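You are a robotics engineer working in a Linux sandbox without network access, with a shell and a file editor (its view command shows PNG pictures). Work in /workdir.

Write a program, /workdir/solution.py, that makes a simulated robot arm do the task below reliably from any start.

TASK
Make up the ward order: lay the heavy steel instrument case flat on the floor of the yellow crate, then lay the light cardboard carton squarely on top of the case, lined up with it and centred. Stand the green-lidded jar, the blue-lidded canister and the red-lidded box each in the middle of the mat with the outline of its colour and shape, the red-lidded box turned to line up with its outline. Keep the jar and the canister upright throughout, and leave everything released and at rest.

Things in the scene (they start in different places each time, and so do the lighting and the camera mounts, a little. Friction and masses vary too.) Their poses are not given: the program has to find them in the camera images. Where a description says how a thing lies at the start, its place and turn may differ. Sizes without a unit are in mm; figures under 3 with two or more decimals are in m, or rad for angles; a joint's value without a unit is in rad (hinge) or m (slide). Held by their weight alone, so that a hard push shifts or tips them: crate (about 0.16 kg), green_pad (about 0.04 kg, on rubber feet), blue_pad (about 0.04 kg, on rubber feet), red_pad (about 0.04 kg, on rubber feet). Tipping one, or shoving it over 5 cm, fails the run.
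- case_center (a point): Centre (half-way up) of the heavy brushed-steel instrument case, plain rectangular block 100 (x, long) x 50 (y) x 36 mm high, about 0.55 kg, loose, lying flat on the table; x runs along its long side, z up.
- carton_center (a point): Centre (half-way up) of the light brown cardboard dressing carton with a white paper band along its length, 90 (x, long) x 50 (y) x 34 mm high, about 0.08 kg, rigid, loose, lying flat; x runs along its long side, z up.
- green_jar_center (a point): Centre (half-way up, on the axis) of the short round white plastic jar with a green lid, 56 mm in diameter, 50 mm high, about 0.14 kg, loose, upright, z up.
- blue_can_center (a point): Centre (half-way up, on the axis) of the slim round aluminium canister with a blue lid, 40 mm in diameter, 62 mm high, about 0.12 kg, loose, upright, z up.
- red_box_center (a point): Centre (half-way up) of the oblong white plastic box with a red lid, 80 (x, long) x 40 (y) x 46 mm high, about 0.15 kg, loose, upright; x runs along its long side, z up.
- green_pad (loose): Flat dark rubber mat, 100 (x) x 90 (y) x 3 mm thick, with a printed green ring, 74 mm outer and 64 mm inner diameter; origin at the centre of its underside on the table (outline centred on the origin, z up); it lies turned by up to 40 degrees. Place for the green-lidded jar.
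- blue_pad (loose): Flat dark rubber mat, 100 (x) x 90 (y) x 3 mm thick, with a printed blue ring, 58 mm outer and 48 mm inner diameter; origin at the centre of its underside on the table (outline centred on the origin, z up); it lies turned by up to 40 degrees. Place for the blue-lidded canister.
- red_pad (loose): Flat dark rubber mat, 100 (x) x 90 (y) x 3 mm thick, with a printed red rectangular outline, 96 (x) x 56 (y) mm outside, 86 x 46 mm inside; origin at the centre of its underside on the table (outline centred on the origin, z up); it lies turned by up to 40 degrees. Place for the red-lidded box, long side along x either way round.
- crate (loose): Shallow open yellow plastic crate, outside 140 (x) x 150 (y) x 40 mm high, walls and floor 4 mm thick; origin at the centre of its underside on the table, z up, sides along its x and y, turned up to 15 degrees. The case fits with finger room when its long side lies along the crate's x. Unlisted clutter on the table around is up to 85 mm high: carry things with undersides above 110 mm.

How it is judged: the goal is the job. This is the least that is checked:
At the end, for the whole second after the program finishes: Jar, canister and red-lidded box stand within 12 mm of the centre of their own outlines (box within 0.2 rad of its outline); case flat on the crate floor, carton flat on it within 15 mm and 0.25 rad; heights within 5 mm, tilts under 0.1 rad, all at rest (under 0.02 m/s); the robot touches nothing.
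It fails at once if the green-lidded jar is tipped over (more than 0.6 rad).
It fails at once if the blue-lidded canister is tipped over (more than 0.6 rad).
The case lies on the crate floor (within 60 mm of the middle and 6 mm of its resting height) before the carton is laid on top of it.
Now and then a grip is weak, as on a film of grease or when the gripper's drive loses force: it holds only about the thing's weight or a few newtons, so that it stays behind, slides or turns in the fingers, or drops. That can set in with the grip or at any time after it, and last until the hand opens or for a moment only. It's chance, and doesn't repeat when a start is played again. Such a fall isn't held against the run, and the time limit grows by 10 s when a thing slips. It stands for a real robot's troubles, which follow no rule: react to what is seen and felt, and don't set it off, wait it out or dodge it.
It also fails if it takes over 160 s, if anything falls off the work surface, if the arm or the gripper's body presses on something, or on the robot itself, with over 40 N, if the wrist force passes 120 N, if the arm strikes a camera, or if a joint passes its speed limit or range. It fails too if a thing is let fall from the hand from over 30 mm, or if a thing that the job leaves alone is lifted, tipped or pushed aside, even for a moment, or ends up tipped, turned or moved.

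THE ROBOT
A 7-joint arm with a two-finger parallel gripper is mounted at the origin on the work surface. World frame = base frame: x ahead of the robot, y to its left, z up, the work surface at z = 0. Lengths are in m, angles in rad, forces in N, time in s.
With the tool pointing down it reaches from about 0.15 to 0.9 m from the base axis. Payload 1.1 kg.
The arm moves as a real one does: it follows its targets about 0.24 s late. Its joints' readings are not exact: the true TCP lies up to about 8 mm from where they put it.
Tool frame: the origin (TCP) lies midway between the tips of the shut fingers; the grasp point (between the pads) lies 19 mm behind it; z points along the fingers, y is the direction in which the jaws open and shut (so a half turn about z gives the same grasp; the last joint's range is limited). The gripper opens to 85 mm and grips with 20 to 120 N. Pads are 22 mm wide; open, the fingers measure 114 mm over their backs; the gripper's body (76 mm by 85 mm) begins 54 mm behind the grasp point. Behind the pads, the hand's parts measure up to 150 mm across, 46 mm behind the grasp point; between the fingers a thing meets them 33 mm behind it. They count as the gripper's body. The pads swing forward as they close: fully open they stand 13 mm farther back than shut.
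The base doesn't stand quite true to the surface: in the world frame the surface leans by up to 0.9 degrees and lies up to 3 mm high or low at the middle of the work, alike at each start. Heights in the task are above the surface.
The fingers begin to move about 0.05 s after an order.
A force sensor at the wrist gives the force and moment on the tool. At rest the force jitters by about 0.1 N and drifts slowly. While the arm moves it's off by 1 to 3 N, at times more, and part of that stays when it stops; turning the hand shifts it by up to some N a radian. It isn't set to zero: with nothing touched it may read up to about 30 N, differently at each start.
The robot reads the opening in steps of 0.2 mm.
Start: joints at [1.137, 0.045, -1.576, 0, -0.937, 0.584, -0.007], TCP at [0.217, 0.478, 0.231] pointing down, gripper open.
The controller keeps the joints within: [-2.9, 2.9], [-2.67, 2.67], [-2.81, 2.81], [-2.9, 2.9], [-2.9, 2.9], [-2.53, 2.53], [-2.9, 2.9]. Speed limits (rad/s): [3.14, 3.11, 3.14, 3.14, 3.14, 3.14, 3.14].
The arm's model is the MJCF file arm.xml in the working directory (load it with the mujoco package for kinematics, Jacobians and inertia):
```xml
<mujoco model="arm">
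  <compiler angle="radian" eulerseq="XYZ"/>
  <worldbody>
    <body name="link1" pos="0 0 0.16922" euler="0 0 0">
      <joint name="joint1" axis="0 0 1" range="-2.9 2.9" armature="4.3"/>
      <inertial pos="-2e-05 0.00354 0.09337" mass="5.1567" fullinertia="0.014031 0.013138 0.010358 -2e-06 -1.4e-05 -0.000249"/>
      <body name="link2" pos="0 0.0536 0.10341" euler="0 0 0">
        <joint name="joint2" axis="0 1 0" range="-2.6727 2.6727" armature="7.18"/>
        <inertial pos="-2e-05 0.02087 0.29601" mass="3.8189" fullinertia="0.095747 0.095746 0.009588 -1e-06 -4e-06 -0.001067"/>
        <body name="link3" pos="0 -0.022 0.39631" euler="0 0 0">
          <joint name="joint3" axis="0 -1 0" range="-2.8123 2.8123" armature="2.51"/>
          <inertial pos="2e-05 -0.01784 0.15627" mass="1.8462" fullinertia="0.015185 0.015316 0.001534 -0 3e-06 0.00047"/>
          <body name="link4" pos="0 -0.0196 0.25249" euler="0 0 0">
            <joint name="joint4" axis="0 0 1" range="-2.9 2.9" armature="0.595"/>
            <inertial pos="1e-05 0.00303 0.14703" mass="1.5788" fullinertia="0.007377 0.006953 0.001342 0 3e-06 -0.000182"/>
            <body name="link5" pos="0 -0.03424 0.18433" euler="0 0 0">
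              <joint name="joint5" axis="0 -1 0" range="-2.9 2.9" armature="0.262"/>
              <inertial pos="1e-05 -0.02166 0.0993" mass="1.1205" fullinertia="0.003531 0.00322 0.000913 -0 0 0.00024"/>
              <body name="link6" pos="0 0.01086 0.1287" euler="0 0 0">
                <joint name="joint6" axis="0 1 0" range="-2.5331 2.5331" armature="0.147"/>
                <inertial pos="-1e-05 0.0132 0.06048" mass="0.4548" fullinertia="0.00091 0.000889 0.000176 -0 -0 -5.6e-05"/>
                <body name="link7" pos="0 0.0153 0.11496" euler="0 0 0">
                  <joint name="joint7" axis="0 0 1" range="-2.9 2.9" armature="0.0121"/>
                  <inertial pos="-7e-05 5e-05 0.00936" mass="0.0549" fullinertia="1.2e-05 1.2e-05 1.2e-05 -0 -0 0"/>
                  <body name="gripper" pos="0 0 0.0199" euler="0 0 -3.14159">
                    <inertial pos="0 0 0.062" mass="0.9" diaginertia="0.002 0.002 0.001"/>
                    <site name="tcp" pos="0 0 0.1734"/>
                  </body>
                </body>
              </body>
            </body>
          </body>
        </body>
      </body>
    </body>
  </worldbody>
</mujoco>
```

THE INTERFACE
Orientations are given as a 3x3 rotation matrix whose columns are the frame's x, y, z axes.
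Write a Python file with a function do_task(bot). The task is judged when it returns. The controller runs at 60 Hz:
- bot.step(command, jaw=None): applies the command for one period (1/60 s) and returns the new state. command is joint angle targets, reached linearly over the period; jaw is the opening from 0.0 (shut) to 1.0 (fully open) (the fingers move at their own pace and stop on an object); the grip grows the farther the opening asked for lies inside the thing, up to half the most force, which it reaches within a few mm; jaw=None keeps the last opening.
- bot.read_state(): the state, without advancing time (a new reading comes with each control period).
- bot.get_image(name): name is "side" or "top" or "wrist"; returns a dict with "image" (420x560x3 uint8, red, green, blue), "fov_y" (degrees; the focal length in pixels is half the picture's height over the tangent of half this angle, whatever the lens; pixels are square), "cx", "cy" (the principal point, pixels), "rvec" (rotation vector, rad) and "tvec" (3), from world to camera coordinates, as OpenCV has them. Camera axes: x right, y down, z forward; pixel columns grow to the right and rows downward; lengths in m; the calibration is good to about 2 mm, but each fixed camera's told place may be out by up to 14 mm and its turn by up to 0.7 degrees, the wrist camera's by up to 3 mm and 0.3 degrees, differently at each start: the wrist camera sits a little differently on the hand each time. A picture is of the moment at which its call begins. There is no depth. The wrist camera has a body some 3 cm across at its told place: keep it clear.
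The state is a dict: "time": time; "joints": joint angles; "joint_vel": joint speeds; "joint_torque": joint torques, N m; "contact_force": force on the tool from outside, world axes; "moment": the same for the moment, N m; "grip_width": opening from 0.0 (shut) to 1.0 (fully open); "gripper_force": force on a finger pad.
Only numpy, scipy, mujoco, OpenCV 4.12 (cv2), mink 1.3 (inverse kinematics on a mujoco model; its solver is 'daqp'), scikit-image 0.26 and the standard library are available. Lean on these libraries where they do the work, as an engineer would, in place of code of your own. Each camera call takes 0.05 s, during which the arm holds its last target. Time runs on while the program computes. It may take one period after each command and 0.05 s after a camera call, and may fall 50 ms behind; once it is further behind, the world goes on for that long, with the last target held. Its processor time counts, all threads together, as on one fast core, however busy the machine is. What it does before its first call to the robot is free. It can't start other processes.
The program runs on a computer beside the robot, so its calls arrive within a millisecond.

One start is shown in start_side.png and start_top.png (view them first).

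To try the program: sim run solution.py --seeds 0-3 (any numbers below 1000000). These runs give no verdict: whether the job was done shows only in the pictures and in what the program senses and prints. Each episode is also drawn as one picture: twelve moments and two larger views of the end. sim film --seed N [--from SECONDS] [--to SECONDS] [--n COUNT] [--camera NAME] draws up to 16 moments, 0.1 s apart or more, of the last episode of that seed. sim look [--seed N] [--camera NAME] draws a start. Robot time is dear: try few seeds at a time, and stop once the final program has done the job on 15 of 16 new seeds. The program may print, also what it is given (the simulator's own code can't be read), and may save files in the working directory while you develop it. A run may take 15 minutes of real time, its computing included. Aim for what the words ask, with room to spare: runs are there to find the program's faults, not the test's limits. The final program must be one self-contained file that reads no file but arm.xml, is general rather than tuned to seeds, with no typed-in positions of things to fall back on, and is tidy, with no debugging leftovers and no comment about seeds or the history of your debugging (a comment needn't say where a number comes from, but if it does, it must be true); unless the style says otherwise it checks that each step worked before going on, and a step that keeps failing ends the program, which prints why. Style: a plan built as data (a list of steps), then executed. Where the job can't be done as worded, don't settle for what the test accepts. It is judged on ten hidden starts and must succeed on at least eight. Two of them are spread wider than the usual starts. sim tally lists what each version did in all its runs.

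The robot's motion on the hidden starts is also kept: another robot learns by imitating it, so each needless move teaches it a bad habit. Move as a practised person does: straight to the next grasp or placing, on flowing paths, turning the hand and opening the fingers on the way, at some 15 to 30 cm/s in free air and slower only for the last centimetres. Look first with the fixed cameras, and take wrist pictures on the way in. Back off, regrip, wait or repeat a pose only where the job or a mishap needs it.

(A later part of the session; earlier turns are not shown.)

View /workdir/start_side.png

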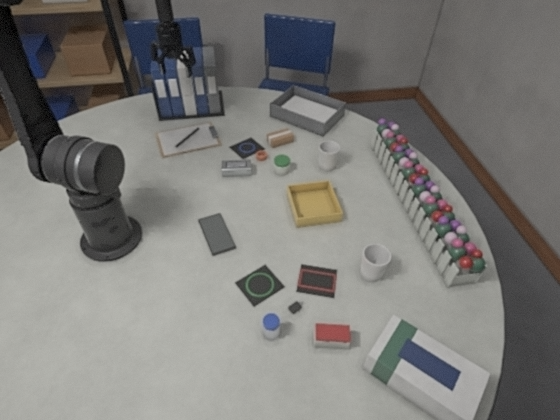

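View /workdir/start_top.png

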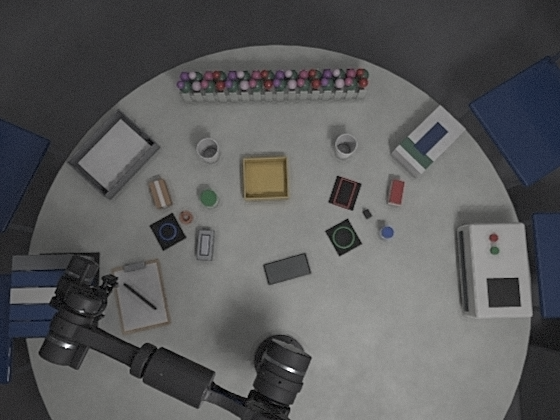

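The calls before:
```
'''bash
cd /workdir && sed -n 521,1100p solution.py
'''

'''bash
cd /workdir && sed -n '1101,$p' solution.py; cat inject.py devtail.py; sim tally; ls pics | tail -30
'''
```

```text
        return apply(self.pose, np.array([0, 0, self.shape.size[2] / 2]))

    @property
    def xy(self):
        return self.middle[:2]

    def doubt(self, distance, turn):
        self.sighted, self.covariance = False, spread(distance, 0.004, turn)


def nearby_mean(samples, xy, near):
    """Mean of the values in (place, value) samples; places farther than `near` count ever less."""
    places, values = (np.array(column) for column in zip(*samples))
    return np.average(values, axis=0, weights=1 / (near ** 2 + np.sum((places - xy) ** 2, axis=1)))


class Scene:
    """Where things are: first from the fixed cameras, then corrected by the wrist camera."""

    SURVEY_ORDER = ("crate", "box", "carton", "green mat", "blue mat", "red mat", "jar", "canister", "case")

    def __init__(self, bot, hand):
        self.things = {}
        self.shifts = []    # (place, what the wrist camera added to the fixed camera's xy)
        self.levels = {}    # name: (place, height of the table there)
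        top, side = View(bot.get_image("top")), View(bot.get_image("side"))
        for view in (top, side):
            view.hide(apply(hand, corners((-0.05, 0.09), (-0.08, 0.08), (0, 0.35))))
        for name in self.SURVEY_ORDER:
            for view in (top, side):
                score, pose = detect(view, SHAPES[name], allowed=self.vacant)
                if score > SHAPES[name].min_score:
                    break
            else:
                raise GiveUp(f"the fixed cameras do not show the {name}")
            self.things[name] = Thing(name, SHAPES[name], pose, mapped=pose[:2, 3].copy())
        self.clutter, self.furniture = self.survey_clutter(top)

    def survey_clutter(self, view):
        """The loose clutter as (shape, pose) pairs, and points on everything else that stands about."""
        ring_mats = [thing for thing in self if thing.shape.round and thing.shape.is_mat]
        for thing in self:
            view.hide(apply(thing.pose, thing.shape.hull()))
        clutter = [(CUP, pose) for pose in find_cups(view)]
        for _, pose in clutter:
            view.hide(apply(pose, CUP.hull()))
        for shape in (TAPE, CLIP, CLIP):    # a dark corner may pass for the clip, so the runner-up counts too
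            score, pose = detect(view, shape, allowed=self.vacant)
            if score > shape.min_score:
                clutter.append((shape, pose))
                view.hide(apply(pose, shape.hull()))
        for thing in ring_mats:    # their turn is not known, so their corners could be anywhere
            view.hide(apply(thing.pose, circle(np.hypot(*thing.shape.size[:2]), 0)[0]))
        return clutter, find_furniture(view)

    def __getitem__(self, name):
        return self.things[name]

    def __iter__(self):
        return iter(self.things.values())

    def vacant(self, points):
        free = in_workspace(points)
        for thing in self:
            free &= np.linalg.norm(points[..., :2] - thing.xy, axis=-1) > 0.5 * thing.shape.size[1] + 0.012
        return free

    def shift(self, xy):
        """What to add to a place from a fixed camera."""
        return nearby_mean(self.shifts, xy, 0.04) if self.shifts else np.zeros(2)

    def level(self, xy):
        """Height of the table, as the arm's readings have it."""
        return nearby_mean(self.levels.values(), xy, 0.1) if self.levels else 0.0

    def doubt_around(self, xy):
        """Something was knocked here, so what stands near has to be seen afresh."""
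        for thing in self:
            if thing.sighted and np.linalg.norm(thing.xy - xy) < 0.07 + thing.shape.size[0] / 2:
                thing.doubt(0.012, 0.1)

    def observe(self, view, thing):
        """Correct a thing's pose from a wrist picture. Returns whether that worked."""
        shape = thing.shape
        if view.share_in_view(shape, thing.pose) < (0.25 if thing.sighted else 0.4):
            return False
        prior = thing.covariance + spread(0.003, 0.001 if shape.lined else 0.003, 0.005)
        radius = min(2.5 * np.sqrt(max(prior[0, 0], prior[1, 1])), 0.045)
        turns = [-0.15, 0, 0.15] if prior[5, 5] > 0.08 ** 2 and not shape.round else [0.0]
        start = search(view, shape, thing.pose, radius, turns)[1]
        pose, covariance, in_view, matched = fit(view, shape, start, prior, prior=thing.pose)
        if matched < 0.75 or in_view < 0.2 or max(covariance[0, 0], covariance[1, 1]) > 0.003 ** 2:
            return False
        if tilt_of(pose) < FLAT:
            if not shape.lined:
                pose = upright_at(view, shape, pose, self.level(thing.xy) + thing.lift)
            elif thing.lift < 0.01:
                self.levels[thing.name, thing.lift] = (thing.xy, pose[2, 3] - thing.lift)
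        thing.pose, thing.covariance, thing.sighted = pose, covariance, True
        if thing.mapped is not None:
            self.shifts.append((thing.mapped, thing.xy - thing.mapped))
            thing.mapped = None
            for other in self:
                if other.mapped is not None:
                    other.pose[:3, 3] = [*(other.mapped + self.shift(other.mapped)), self.level(other.mapped)]
                    other.covariance = spread(0.01, 0.004, 0.05)
        return True

    def observe_in_passing(self, view, skip):
        """Take the chance to fix one more thing that the wrist camera has yet to see."""
        for thing in self:
            if thing not in skip and not thing.sighted and view.share_in_view(thing.shape, thing.pose) > 0.95:
                self.observe(view, thing)
                return

    def rediscover(self, view, thing):
        """Look for a thing all over a wrist picture: on the table, aslant or on top of something."""
        shape, level = thing.shape, self.level(thing.xy)
        best = (0.0, None)
        for lift in (0.0, 0.02, 0.04):
            score, start = detect(view, shape, level + lift, tries=3)
            if score < 0.4 * shape.min_score:
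                continue
            pose, _, in_view, matched = fit(view, shape, start, spread(0.01, 0.02, 0.2, tilt=0.2),
                                            reaches=(10, 8, 6, 4, 3, 2))
            if in_view > 0.6 and matched > max(best[0], 0.7):
                best = (matched, pose)
            if best[0] > 0.9:
                break
        if best[1] is None:
            return False
        pose = best[1]
        lift = pose[2, 3] - level
        thing.lift = lift if lift > 0.012 else 0.0
        if thing.lift == 0.0 or tilt_of(pose) < FLAT:
            pose = upright_at(view, shape, pose, level + thing.lift)
        thing.pose, thing.covariance = pose, spread(0.002, 0.004, 0.02)
        thing.sighted, thing.mapped = True, None
        return True

    def crowding(self, points, site, thing, wanted):
        """How far each set of hand points (... x points x 3) round a site falls short of
        the wanted room from all but the thing: 0 with room to spare, 1 when touching."""
        offset = frame([*self.shift(site.xy), self.level(site.xy)])
        solids = [(shape, offset @ pose) for shape, pose in self.clutter]
        solids += [(other.shape, other.pose) for other in self if other is not thing and not other.shape.is_mat]
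        room = np.full(points.shape[:-1], wanted)
        for shape, pose in solids:
            if np.linalg.norm(pose[:2, 3] - site.xy) < 0.11 + np.hypot(*shape.size[:2]) / 2:
                room = np.minimum(room, shape.distance(apply(np.linalg.inv(pose), points)))
        shortfall = (1 - room.min(axis=-1) / wanted) ** 2
        furniture = self.furniture + offset[:2, 3]
        furniture = furniture[np.linalg.norm(furniture - site.xy, axis=1) < 0.1]
        if len(furniture):    # its height is a guess, so it counts for less
            low = points[..., 2] < offset[2, 3] + FURNITURE_HEIGHT
            room = np.full(points.shape[:-1], wanted)
            room[low] = cKDTree(furniture[::2]).query(points[low][:, :2], distance_upper_bound=wanted)[0]
            shortfall += 0.15 * (1 - np.minimum(room.min(axis=-1), wanted) / wanted) ** 2
        return shortfall


# ---------------------------------------------------------------- choosing a grasp

def hand_outline(opening):
    """Points on the outside of the hand, in the hand frame."""
    inner, back = opening / 2, finger_setback(opening)
    finger = [(0.011, inner, back), (0.011, inner + 0.009, back), (0.012, inner + 0.0145, back + 0.012),
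              (0.014, inner + 0.0145, back + 0.032), (0.014, inner + 0.0235, back + 0.040),
              (0.014, inner + 0.0325, back + 0.047), (0.014, inner + 0.0325, back + 0.060)]
    rings = finger + [(0.019, inner + 0.012, back + 0.045), (0.02, 0.068, 0.085), (0.038, 0.0425, 0.073)]
    camera = corners((0.06, 0.09), (-0.015, 0.015), (0.127,))
    return np.vstack([corners((-x, 0, x), (-y, y), (z,)) for x, y, z in rings] + [camera])


@dataclass
class Grasp:
    """A way to hold a thing that lies along the hand's x axis."""
    opening: float       # of the fingers before and after
    tips: np.ndarray     # where the fingertips go, from the middle of the thing's underside
    pitch: float         # lean of the hand
    cost: float          # how much it is disliked

    def outline(self):
        return apply(frame(self.tips) @ leaning(self.pitch), hand_outline(self.opening))


def grasps_for(shape):
    """The plain grasp, and its variations for tight places."""
    slides = [0] if shape.round else np.linspace(-1, 1, 9) * min(0.032, shape.size[0] / 2 - 0.013)
    pitches = [0] if shape.round else [0, 0.25, -0.25, 0.5, -0.5]
    grasps = []
    for spare, rise, slide, pitch in product((0.022, 0.013), (0, 0.005, 0.010), slides, pitches):
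        tips = [slide - 0.016 * np.sin(pitch), 0, shape.grip_height + rise + 0.004 * abs(np.sin(pitch))]
        cost = 15 * (0.022 - spare) + 2500 * rise ** 2 + 1500 * slide ** 2 + 0.4 * abs(pitch) + pitch ** 2
        grasps.append(Grasp(shape.size[1] + spare, np.array(tips), pitch, cost))
    return grasps, np.array([grasp.outline() for grasp in grasps])


GRASPS = {name: grasps_for(shape) for name, shape in SHAPES.items() if shape.grip_height}


def hand_yaws(xy, yaw=None):
    """Turns of the hand that are possible at xy: those in line with `yaw`, or all."""
    heading = np.arctan2(xy[1], xy[0])
    if yaw is None:
        return heading + np.linspace(-MAX_TWIST, MAX_TWIST, 47)
    twists = wrap(yaw - heading, np.pi) + np.array([-np.pi, 0, np.pi])
    return heading + twists[np.abs(twists) < MAX_TWIST]


@dataclass
class Stance:
    """How the hand comes down at one site."""
    yaw: float
    crowding: float

    @property
    def tight(self):
        """Whether something stands so close that the hand should go in slowly."""
        return self.crowding > 0.25


def choose_grasp(scene, thing, base, yaw_now, room):
    """A grasp and the stances for taking and for placing: room all round, and little turning."""
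    grasps, outlines = GRASPS[thing.name]
    options = []
    for site, z in ((thing, thing.pose[2, 3]), (base, base.pose[2, 3] + base.shape.seat)):
        yaws = hand_yaws(site.xy, None if thing.shape.round else yaw_of(site.pose))
        points = np.stack([apply(frame([*site.xy, z], yaw), outlines) for yaw in yaws], axis=1)
        twisting = 0.045 * (yaws - np.arctan2(site.xy[1], site.xy[0])) ** 2
        crowding = scene.crowding(points, site, thing, room)
        options.append((yaws, twisting + 8 * crowding, crowding))
    (first, first_cost, first_crowding), (second, second_cost, second_crowding) = options
    turning = 1.1 * np.abs(first - yaw_now)[:, None] + np.abs(second - first[:, None])
    total = (np.array([grasp.cost for grasp in grasps])[:, None, None] + 0.3 * turning
             + first_cost[:, :, None] + second_cost[:, None, :])
    k, i, j = np.unravel_index(np.argmin(total), total.shape)
    return grasps[k], Stance(first[i], first_crowding[k, i]), Stance(second[j], second_crowding[k, j])


# ---------------------------------------------------------------- motion

FLIP = np.diag([1.0, -1.0, -1.0, 1.0])    # between the tool frame and the hand frame, whose z points up
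ACROSS = [0, 1, 3, 4]                     # all of (x, y, z, yaw, pitch) but the height


def glide(gap, velocity, top_speed, acceleration):
    """Next velocity for closing a gap with limited speed and acceleration."""
    distance = np.linalg.norm(gap)
    brake = 0.85 * acceleration
    speed = min(top_speed, distance / (2 * DT), np.sqrt(2 * brake * distance + (brake * DT) ** 2) - brake * DT)
    change = gap * speed / max(distance, 1e-9) - velocity
    return velocity + change * min(1, acceleration * DT / max(np.linalg.norm(change), 1e-9))


class Arm:
    """Steers the hand smoothly towards a goal (x, y, z, yaw, pitch) that may change at any time."""

    SPEED, CLIMB, ACCELERATION = 0.28, 0.25, 0.9
    CREEP = 0.02                               # speed when feeling for a surface
    SCALE = np.array([1.0, 1.0, 0.14, 0.2])    # metres of travel that a unit of x, y, yaw, pitch counts as
    SMOOTHING = 8                              # periods over which the path is averaged
    LEAD = 0.10                                # seconds of the arm's lag that the command makes up for

    def __init__(self, bot):
        self.bot = bot
        model = mujoco.MjModel.from_xml_path("arm.xml")
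        self.commanded, self.measured = mink.Configuration(model), mink.Configuration(model)
        self.reach = mink.FrameTask("tcp", "site", position_cost=1.0, orientation_cost=0.5)
        self.posture = mink.PostureTask(model, cost=[1e-4, 5e-3, 5e-3, 3e-2, 5e-3, 5e-3, 1e-4])
        self.limits = [mink.ConfigurationLimit(model)]
        self.lifts = deque(maxlen=16)    # the latest upward forces at the wrist
        self.take(bot.read_state())
        self.commanded.update(self.state["joints"])
        self.posture.set_target(self.state["joints"].copy())
        self.point = np.r_[self.hand[:3, 3], yaw_of(self.hand), 0.0]
        self.goal = self.point.copy()
        self.velocity = np.zeros(5)
        self.recent = deque((np.array([self.point, self.velocity]) for _ in range(self.SMOOTHING)), self.SMOOTHING)
        self.creep_below = -np.inf
        self.opening = JAW_SPAN
        self.ahead = 0    # periods by which the path is ahead of the clock

    def take(self, state):
        self.state = state
        self.time = state["time"]
        self.width = state["grip_width"] * JAW_SPAN
        self.lifts.append(state["contact_force"][2])
        self.measured.update(state["joints"])
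        self.leaning_hand = self.measured.get_transform_frame_to_world("tcp", "site").as_matrix() @ FLIP
        self.hand = frame(self.leaning_hand[:3, 3], yaw_of(self.leaning_hand))

    def advance(self):
        """Move the planned point on by one period."""
        gap = self.goal - self.point
        self.velocity[ACROSS] = glide(gap[ACROSS] * self.SCALE, self.velocity[ACROSS] * self.SCALE,
                                      self.SPEED, self.ACCELERATION) / self.SCALE
        top_speed = self.CLIMB
        if gap[2] < 0:
            room = max(self.point[2] - self.creep_below, 0)
            top_speed = min(top_speed, np.sqrt(self.CREEP ** 2 + 1.3 * self.ACCELERATION * room))
        self.velocity[2:3] = glide(gap[2:3], self.velocity[2:3], top_speed, self.ACCELERATION)
        self.point = self.point + self.velocity * DT
        self.recent.append(np.array([self.point, self.velocity]))

    def tick(self, extra=0):
        """Command one period, with the path put `extra` periods ahead of the clock."""
        for _ in range(1 + extra - self.ahead):
            self.advance()
        self.ahead = extra
        point, velocity = np.mean(self.recent, axis=0)
        aim = point + self.LEAD * velocity
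        self.reach.set_target(mink.SE3.from_matrix(frame(aim[:3], aim[3]) @ leaning(aim[4]) @ FLIP))
        for _ in range(2):
            change = mink.solve_ik(self.commanded, [self.reach, self.posture], DT, "daqp",
                                   damping=1e-5, limits=self.limits)
            self.commanded.integrate_inplace(change, DT)
        self.take(self.bot.step(self.commanded.q.copy(), self.opening / JAW_SPAN))

    def picture(self):
        """A wrist picture on the move. The arm's target is held meanwhile, so it is set
        ahead before and catches up after."""
        self.tick(extra=2)
        view = View(self.bot.get_image("wrist"))
        hide_hand(view, self.leaning_hand, self.width)
        self.ahead -= 3
        return view

    def hold_height(self):
        """Stop rising or sinking, at the height the hand has now."""
        self.point[2] = self.goal[2] = self.hand[2, 3]
        self.velocity[2] = 0
        for entry in self.recent:
            entry[:, 2] = self.point[2], 0

    def push(self):
        """How much the upward force on the hand has just risen."""
        lifts = list(self.lifts)
        return np.mean(lifts[-2:]) - np.median(lifts[:8])

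    def way_to(self, target):
        """Way from the planned point to a target across the table, turning included."""
        return np.linalg.norm((target - self.point)[ACROSS] * self.SCALE)

    def settled(self):
        """Whether the hand has come to its goal."""
        return np.linalg.norm(self.hand[:3, 3] - self.goal[:3]) < 0.01 and self.way_to(self.goal) < 0.002

    def run_until(self, done, timeout):
        """Keep moving until done() holds or the time is up."""
        end = self.time + timeout
        while not done() and self.time < end:
            self.tick()

    def run_for(self, duration):
        self.run_until(lambda: False, duration)


# ---------------------------------------------------------------- skills

@dataclass
class Grip:
    """A thing in the hand. Its poses are in the upright frame at the fingertips."""
    thing: Thing
    grasp: Grasp
    taken: np.ndarray        # its pose when the fingers closed
    pose: np.ndarray         # and now
    origin: np.ndarray       # where the hand was then
    stance: Stance           # how it is to be put down
    slipped: bool = False    # whether it has been felt or seen to give way

    def hang(self):
        """How far its lowest point is below the fingertips."""
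        return -apply(self.pose, self.thing.shape.hull())[:, 2].min()


class Worker:
    """Picks, places and checks, with the cameras and the force sensors in the loop."""

    LOOK_INTERVAL = 0.3
    ROOM = 0.009    # wanted between the hand and anything else
    FIRM = 45.0     # least pad force of a sound grip
    TOUCH = 4.0     # rise in wrist force that means the carried thing has landed
    BUMP = 10.0     # rise in wrist force that means the hand has met something

    def __init__(self, arm, scene):
        self.arm, self.scene = arm, scene
        self.grip = None
        self.base = None    # what the present step's thing goes on
        self.bumps = 0      # in the present step; each makes the hand more wary

    # -- watching and feeling

    def picture(self):
        """A wrist picture, with the held thing first measured in it and then hidden."""
        view = self.arm.picture()
        if not self.grip:
            return view
        self.track_held(view, self.arm.hand)
        return view.without(self.grip.thing.shape, self.arm.hand @ self.grip.pose)

    def look(self, site):
        """Correct the place the hand is going to, and the present step's base if it shows."""
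        view = self.picture()
        if site:
            self.scene.observe(view, site)
        if self.base is not site and view.share_in_view(self.base.shape, self.base.pose) > 0.7:
            self.scene.observe(view, self.base)
        self.scene.observe_in_passing(view, skip=[site, self.base, self.grip and self.grip.thing])

    def track_held(self, view, hand):
        """Measure how the held thing sits between the fingers."""
        grip, shape = self.grip, self.grip.thing.shape
        freedom = np.diag(np.square([0.006, 0.003, 0.008, 0.005, 0.15, 0.02]))
        starts = [grip.pose]
        if grip.slipped:
            starts += [frame([0, 0, -slide]) @ grip.taken @ leaning(pitch)
                       for slide in (0.008, 0.018) for pitch in (0, -0.25, 0.25)]
        for start in starts:
            pose, _, _, matched = fit(view, shape, hand @ start, freedom, reaches=(14, 7, 3, 2))
            if matched > 0.75:
                break
        else:
            return
        seen = np.linalg.inv(hand) @ pose
        if abs(seen[2, 3] - grip.taken[2, 3]) > 0.008 or tilt_of(seen) > FLAT:
            grip.slipped = True
        if not grip.slipped:    # then the grasp tells the height better than the picture does
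            seen = np.linalg.inv(hand) @ upright_at(view, shape, pose, hand[2, 3] + grip.taken[2, 3])
        grip.pose = seen

    def feel_grip(self):
        """Note a weakening grip; raise if the thing is gone."""
        arm, grip = self.arm, self.grip
        if arm.state["gripper_force"] < self.FIRM:
            grip.slipped = True
        if arm.width < grip.thing.shape.size[1] - 0.007:
            thing, self.grip = grip.thing, None
            fall = max(arm.hand[2, 3] - grip.origin[2] - 0.03, 0)
            landing = apply(arm.hand, grip.pose[:3, 3])[:2] + 0.5 * arm.velocity[:2] * np.sqrt(2 * fall / 9.81)
            thing.pose = frame([*landing, self.scene.level(landing) + thing.lift], yaw_of(arm.hand))
            thing.doubt(0.015, 0.1)
            if fall:
                self.scene.doubt_around(landing)
                self.hover(landing, CLEARANCE + 0.02)
                arm.run_for(0.3)    # for it to come to rest
            raise StepFailed(f"the {thing.name} slipped out of the fingers")

    def landed(self, z, creep):
        """Steer down to where the held thing should touch, at hand height z. Returns whether it has."""
        arm = self.arm
        height, doubt = arm.hand[2, 3] - z, 0.02 if self.grip.slipped else 0.006
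        arm.goal[2], arm.creep_below = z - 0.010, z + max(doubt, creep)
        return height < -0.009 or (height < doubt + 0.006 and arm.push() > self.TOUCH)

    # -- moving

    def route(self, target):
        """The travel height for the way to a target, and over what length its corners are rounded."""
        way = self.arm.way_to(target)
        if way > 0.03:
            return CLEARANCE + (self.grip.hang() if self.grip else 0.0), 0.04
        if self.grip:
            return target[2] + 0.025, 0.004
        return target[2] + (0.05 if way > 0.01 else 0.0), 0.004

    def go_down_to(self, site, goal, tight, opening=None):
        """Rise, cross over and come down on goal(), a hand pose that follows the site as wrist
        pictures correct it. With a thing in hand it ends on touching down."""
        arm = self.arm
        cruise, rounding = self.route(goal())
        creep = 0.035 if tight or self.bumps else -np.inf
        risen = descending = False
        last_look, misses, deadline = arm.time - self.LOOK_INTERVAL, 0, arm.time + 15
        while arm.time < deadline:
            if self.grip:
                self.feel_grip()
                if self.grip.slipped and not descending and self.gave_way_at_lift():
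                    self.set_back()
            target = goal()
            if misses and not site.sighted:    # stand back, to see past the hand and what it holds
                target[:2] -= 0.06 * np.array([np.cos(target[3]), np.sin(target[3])])
            distance = np.linalg.norm(target[:2] - arm.hand[:2, 3])
            height = arm.hand[2, 3] - target[2]

            risen = risen or arm.point[2] > cruise - rounding
            if risen:
                arm.goal[ACROSS] = target[ACROSS]
                arm.opening = opening or arm.opening
            way = arm.way_to(target)
            descending = descending or (risen and site.sighted and way < (rounding / 2 if tight else rounding))
            if not descending:
                arm.goal[2] = max(cruise, min(arm.point[2], cruise + 0.2 * (way - 0.1)))
                arm.creep_below = -np.inf
            elif self.grip:
                if self.landed(target[2], creep):
                    arm.hold_height()
                    return
            else:
                arm.goal[2], arm.creep_below = target[2], target[2] + creep
                if height < 0.003 and distance < 0.003:
                    return
            if descending and arm.push() > self.BUMP:
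                self.back_off()
                raise StepFailed(f"the hand met something above the {site.name}")

            interval = self.LOOK_INTERVAL * (1 if distance < 0.13 else 2)
            if height > 0.045 and arm.time > last_look + interval:
                last_look = arm.time
                self.look(site if distance < 0.2 else None)
                misses += not site.sighted and arm.settled()
                if misses > 3:
                    raise StepFailed(f"the wrist camera does not show the {site.name}")
            else:
                arm.tick()
        raise StepFailed(f"the hand did not get to the {site.name}")

    def back_off(self):
        self.bumps += 1
        self.arm.hold_height()
        self.scene.doubt_around(self.arm.point[:2])
        self.hover(self.arm.point[:2], CLEARANCE)

    def hover(self, xy, z):
        """Go up to height z, then over to xy."""
        arm = self.arm
        arm.goal[2], arm.creep_below = z + (self.grip.hang() if self.grip else 0.0), -np.inf
        arm.run_until(lambda: arm.point[2] > min(z, CLEARANCE) - 0.03, 2.0)
        heading = np.arctan2(xy[1], xy[0])
        yaw = np.clip(arm.point[3], heading - MAX_TWIST, heading + MAX_TWIST)
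        arm.goal[ACROSS] = [*xy, yaw, arm.goal[4] if self.grip else 0.0]
        arm.run_until(arm.settled, 6.0)

    # -- taking and leaving

    def pick(self, thing, base):
        arm, shape = self.arm, thing.shape
        grasp, stance, next_stance = choose_grasp(self.scene, thing, base, arm.point[3],
                                                  self.ROOM * (1 + self.bumps))
        if stance.crowding > 2.5:
            raise GiveUp(f"there is no room for the fingers round the {thing.name}")

        def goal():
            yaw = stance.yaw + (0.0 if shape.round else wrap(yaw_of(thing.pose) - stance.yaw, np.pi))
            underside = thing.middle - [0, 0, shape.size[2] / 2]
            return np.r_[apply(frame(underside, yaw), grasp.tips), yaw, grasp.pitch]

        self.go_down_to(thing, goal, stance.tight, grasp.opening)
        arm.opening = shape.size[1] - 0.012
        arm.run_until(lambda: arm.state["gripper_force"] > self.FIRM + 5, 0.6)
        if abs(arm.width - shape.size[1]) > 0.005:
            thing.doubt(0.01, 0.1)
            arm.opening = grasp.opening
            arm.run_for(0.2)
            self.back_off()
            raise StepFailed(f"the fingers closed to {arm.width * 1000:.0f} mm, not on the {thing.name}")
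        seen = np.linalg.inv(arm.hand) @ thing.pose
        pose = frame(seen[:3, 3]) @ leaning(np.arcsin(seen[0, 2]))    # the pads square up the rest
        self.grip = Grip(thing, grasp, pose, pose, np.r_[arm.hand[:3, 3], arm.goal[3:]], next_stance)

    def gave_way_at_lift(self):
        """Whether the slipping thing was taken flat and is still above where it was."""
        grip = self.grip
        return tilt_of(grip.taken) < FLAT and np.linalg.norm(self.arm.hand[:2, 3] - grip.origin[:2]) < 0.02

    def set_back(self):
        """Put the thing down where it was, to take it afresh."""
        arm, grip = self.arm, self.grip
        arm.hold_height()
        arm.goal[ACROSS] = grip.origin[ACROSS]
        arm.run_until(lambda: arm.way_to(grip.origin) < 0.005, 1.5)
        arm.goal[2], arm.creep_below = grip.origin[2], grip.origin[2] + 0.012
        arm.run_for(0.2)
        arm.run_until(lambda: arm.hand[2, 3] < grip.origin[2] + 0.003 or arm.push() > self.BUMP, 2.5)
        arm.hold_height()
        self.let_go()
        grip.thing.doubt(0.004, 0.05)
        raise StepFailed(f"the grip on the {grip.thing.name} gave way")

    def place(self, base):
```

```text
        arm, grip = self.arm, self.grip
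        thing, planned = grip.thing, grip.stance.yaw

        def goal():
            turn = wrap(yaw_of(base.pose) - yaw_of(grip.pose) - planned, np.pi)
            yaw = planned + (0.0 if thing.shape.round else turn)
            middle = apply(frame(yaw=yaw) @ grip.pose, np.array([0, 0, thing.shape.size[2] / 2]))
            return np.r_[base.xy - middle[:2], base.pose[2, 3] + base.shape.seat + grip.hang(), yaw, grip.grasp.pitch]

        self.go_down_to(base, goal, grip.stance.tight)
        thing.pose = arm.hand @ grip.pose
        thing.pose = frame([*thing.xy, base.pose[2, 3] + base.shape.seat], yaw_of(thing.pose))
        thing.lift = base.lift + base.shape.seat
        thing.doubt(0.004, 0.05)
        self.let_go()

    def let_go(self):
        arm, grip, self.grip = self.arm, self.grip, None
        arm.opening = grip.grasp.opening
        arm.run_until(lambda: arm.width > grip.thing.shape.size[1] + 0.008, 1.0)

    def put(self, step):
        """Take the step's thing, put it down, and look at it on the way up."""
        arm, thing, base = self.arm, self.scene[step.thing], self.scene[step.onto]
        self.base = base
        if not self.grip:
            self.pick(thing, base)
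        self.place(base)
        low, arm.goal[2] = arm.hand[2, 3], CLEARANCE
        for rise in (0.015, 0.045, 0.07):
            arm.run_until(lambda: arm.hand[2, 3] > low + rise, 0.8)
            if self.sight(thing, base):
                break
        if not self.is_done(step):
            raise StepFailed(f"the {thing.name} is not squarely on the {base.name}")

    # -- checking and finding again

    def sight(self, thing, base):
        """Take a wrist picture of a thing that may be standing on its base."""
        view = self.picture()
        if not base.shape.is_mat:
            return self.scene.observe(view, thing)
        # The mat's outline has the colour of the lid, and the two may run together in the picture.
        self.scene.observe(view.without(thing.shape, thing.pose), base)
        if not self.scene.observe(view.without_lines(base.shape, base.pose), thing):
            thing.sighted = view.shows_top(thing.shape, thing.pose)
        return thing.sighted

    def is_done(self, step):
        """Whether the step's thing has been seen to stand as it should."""
        thing, base = self.scene[step.thing], self.scene[step.onto]
        turn = 0.0 if thing.shape.round else abs(wrap(yaw_of(thing.pose) - yaw_of(base.pose), np.pi))
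        return (thing.sighted and tilt_of(thing.pose) < FLAT and turn < step.max_turn
                and np.linalg.norm(thing.xy - base.xy) < step.max_shift
                and abs(thing.pose[2, 3] - base.pose[2, 3] - base.shape.seat) < 0.012)

    def find_again(self, thing, base):
        """Find a thing that has been lost from sight: right under the hand, anywhere in the
        wrist camera's view, or else with the fixed cameras."""
        arm = self.arm
        if arm.hand[2, 3] < 0.09 and np.linalg.norm(arm.hand[:2, 3] - thing.xy) < 0.035:
            arm.goal[:] = arm.point
            if self.sight(thing, base):
                return
        if self.search_around(thing.xy, thing, base):
            return
        heading = np.arctan2(thing.xy[1], thing.xy[0])
        aside = heading - np.copysign(0.7, heading)
        self.hover(0.4 * np.array([np.cos(aside), np.sin(aside)]), 0.2)
        for camera in ("top", "side"):
            score, pose = detect(View(arm.bot.get_image(camera)), thing.shape)
            if score > thing.shape.min_score:
                if self.search_around(pose[:2, 3] + self.scene.shift(pose[:2, 3]), thing, base):
                    return
        raise GiveUp(f"the {thing.name} is nowhere to be seen the right way up")

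    def search_around(self, xy, thing, base):
        """Look for a thing with the wrist camera from above xy, and for what it may have moved."""
        self.hover(xy, CLEARANCE + 0.02)
        view = self.picture()
        found = self.scene.rediscover(view, thing) or (
            base.shape.is_mat and self.scene.rediscover(view.without_lines(base.shape, base.pose), thing))
        if found:
            for other in self.scene:
                if not other.sighted and other.mapped is None:
                    self.scene.observe(view.without(thing.shape, thing.pose), other)
        return found

    def recover(self, step):
        """Take stock after a failed try."""
        thing, base = self.scene[step.thing], self.scene[step.onto]
        if self.grip:
            if not base.sighted:
                self.find_again(base, thing)
        elif not thing.sighted:
            self.arm.opening = max(self.arm.opening, thing.shape.size[1] + 0.013)
            self.find_again(thing, base)
            if not base.sighted and np.linalg.norm(thing.xy - base.xy) < 0.08:
                self.scene.rediscover(self.picture().without(thing.shape, thing.pose), base)


# ---------------------------------------------------------------- the plan

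@dataclass(frozen=True)
class Put:
    """Put a thing on the middle of another, lined up with it, to within these limits."""
    thing: str
    onto: str
    max_shift: float = 0.008
    max_turn: float = 0.1


STACK = [Put("case", "crate", max_shift=0.045, max_turn=np.pi), Put("carton", "case")]
MATS = [Put("jar", "green mat"), Put("canister", "blue mat"), Put("box", "red mat")]


def make_plan(scene):
    """The stack first, then the containers in the order with the least empty travel."""
    def empty_travel(steps):
        starts = ["crate"] + [step.onto for step in steps]
        return sum(np.linalg.norm(scene[start].xy - scene[step.thing].xy) for start, step in zip(starts, steps))

    return STACK + list(min(permutations(MATS), key=empty_travel))


def carry_out(worker, step):
    worker.bumps = 0
    for _ in range(ATTEMPTS):
        try:
            worker.put(step)
        except StepFailed as why:
            print(f"{worker.arm.time:5.1f} s: {why}")
            worker.recover(step)
        if not worker.grip and worker.is_done(step):
            gap = np.linalg.norm(worker.scene[step.thing].xy - worker.scene[step.onto].xy)
            print(f"{worker.arm.time:5.1f} s: the {step.thing} is on the {step.onto}, {gap * 1000:.1f} mm off centre")
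            return
    raise GiveUp(f"could not put the {step.thing} on the {step.onto} in {ATTEMPTS} tries")


def execute(worker, plan):
    """Carry out the steps, then see again to any that a falling thing may have undone."""
    for step in plan:
        carry_out(worker, step)
    covered = {step.onto for step in plan}
    for step in plan:
        if step.thing not in covered and not worker.is_done(step):
            worker.recover(step)
            if not worker.is_done(step):
                carry_out(worker, step)


def do_task(bot):
    arm = Arm(bot)
    try:
        scene = Scene(bot, arm.hand)
        arm.take(bot.read_state())
        execute(Worker(arm, scene), make_plan(scene))
    except GiveUp as why:
        print(f"Stopped: {why}.")
    arm.goal[2] = max(CLEARANCE, arm.point[2])
    arm.run_until(lambda: arm.hand[2, 3] > arm.goal[2] - 0.002, 2.0)

_step=_Rec.step
def _istep(s,c,jaw=None):
    st=s.log[-1][2] if s.log else None
    if st is not None:
        if not hasattr(s,'t0'): s.t0=None;s.done=set();s.until=0;s.rng=np.random.default_rng(_tm.time_ns()%99999)
        g=_W[0].grip if _W else None
        if g and g.thing.name not in s.done and g.thing.name in DROP:
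            b=_W[0].base;a=_W[0].arm
            if s.t0 is None: s.t0=s.rng.uniform(.1,1.)
            if 1-np.linalg.norm(a.hand[:2,3]-b.xy)/np.linalg.norm(g.origin[:2]-b.xy)>min(s.t0,.93):
                print('   INJECT',g.thing.name,round(st['time'],1),round(s.t0,2));s.done.add(g.thing.name);s.t0=None;s.until=st['time']+.2;s.j=st['grip_width']+.03
        if st['time']<s.until: jaw=s.j
    return _step(s,c,jaw)
_Rec.step=_istep;_W=[];_wi=Worker.__init__
def _init(self,*a): _wi(self,*a);_W[:]=[self]
Worker.__init__=_init
DROP=('case','carton','jar','canister','box')

import pickle as _pk, time as _tm
class _Rec:
    def __init__(s,bot): s.b=bot;s.log=[];s.ims=[];s.ev=[]
    def step(s,c,jaw=None):
        st=s.b.step(c,jaw);s.log.append((c,jaw,st));return st
    def read_state(s): return s.b.read_state()
    def get_image(s,n):
        im=s.b.get_image(n);s.ims.append((n,im,s.log[-1][2] if s.log else None));return im
_do=do_task
def do_task(bot):
    r=_Rec(bot);o=Scene.observe;th=Worker.track_held;hd=Arm.hold_height
    def obs(self,view,thing):
        p0=thing.pose.copy();ok=o(self,view,thing);r.ev.append(('obs',len(r.ims)-1,thing.name,ok,p0,thing.pose.copy(),thing.covariance.copy()));return ok
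    def trk(self,view,hand):
        p0=self.grip.pose;x=th(self,view,hand);r.ev.append(('held',len(r.ims)-1,self.grip.thing.name,(self.grip.pose is not p0) and ('slip' if self.grip.slipped else True),p0,self.grip.pose.copy(),hand.copy()));return x
    def hal(self):
        r.ev.append(('halt',len(r.ims)-1,self.time,self.hand[2,3]-self.goal[2]-.010));hd(self)
    rd=Scene.rediscover
    def red(self,view,thing):
        p0=thing.pose.copy();ok=rd(self,view,thing);print('   rediscover',thing.name,ok,thing.pose[:3,3].round(3),round(tilt_of(thing.pose),2));r.ev.append(('obs',len(r.ims)-1,thing.name,ok,p0,thing.pose.copy(),thing.covariance.copy()));return ok
    Scene.rediscover=red;Scene.observe=obs;Worker.track_held=trk;Arm.hold_height=hal
    try: _do(r);r.get_image('top');r.get_image('side')
    finally:
        Scene.rediscover=rd;Scene.observe=o;Worker.track_held=th;Arm.hold_height=hd
        f=f'/workdir/data/run_{_tm.time_ns()%10**12}.pkl';_pk.dump((r.log,r.ims,r.ev),open(f,'wb'));print(f,'touch',[round(float(e[3])*1e3,1) for e in r.ev if e[0]=='halt'])
version 1, probe0.py: 3 runs, on seeds 0-2; peak wrist force 0 N, highest fall 0 mm, largest shift of a thing to be left alone 0 mm
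version 2, probe1.py: 1 runs, on seeds 0; peak wrist force 1 N, highest fall 0 mm, largest shift of a thing to be left alone 0 mm
version 3, dev.py: 1 runs, on seeds 0; peak wrist force 30 N, highest fall 0 mm, largest shift of a thing to be left alone 0 mm
version 4, dev.py: 4 runs, on seeds 1-4; peak wrist force 31 N, highest fall 4 mm, largest shift of a thing to be left alone 0 mm
version 5, dev.py: 6 runs, on seeds 5-10; peak wrist force 71 N, highest fall 0 mm, largest shift of a thing to be left alone 1 mm
version 6, dev.py: 3 runs, on seeds 6,48,50; peak wrist force 29 N, highest fall 0 mm, largest shift of a thing to be left alone 0 mm
version 7, devdrop.py: 3 runs, on seeds 11-13; peak wrist force 82 N, highest fall 112 mm, largest shift of a thing to be left alone 0 mm
version 8, dev.py: 10 runs, on seeds 200-209; peak wrist force 31 N, highest fall 0 mm, largest shift of a thing to be left alone 0 mm
The program as it stands hasn't run.
film_17_48.png
film_18_50.png
film_21_11.png
film_21_12.png
film_21_13.png
film_31_200.png
film_31_201.png
film_31_202.png
film_31_203.png
film_31_204.png
film_31_205.png
film_31_206.png
film_31_207.png
film_31_208.png
film_31_209.png
film_4_0.png
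film_5_0.png
film_9_1.png
film_9_2.png
film_9_3.png
film_9_4.png
look_1.png
look_2.png
look_3.png
look_4.png
look_5.png
look_6.png
look_7.png
look_8.png
part_0_6.png
```

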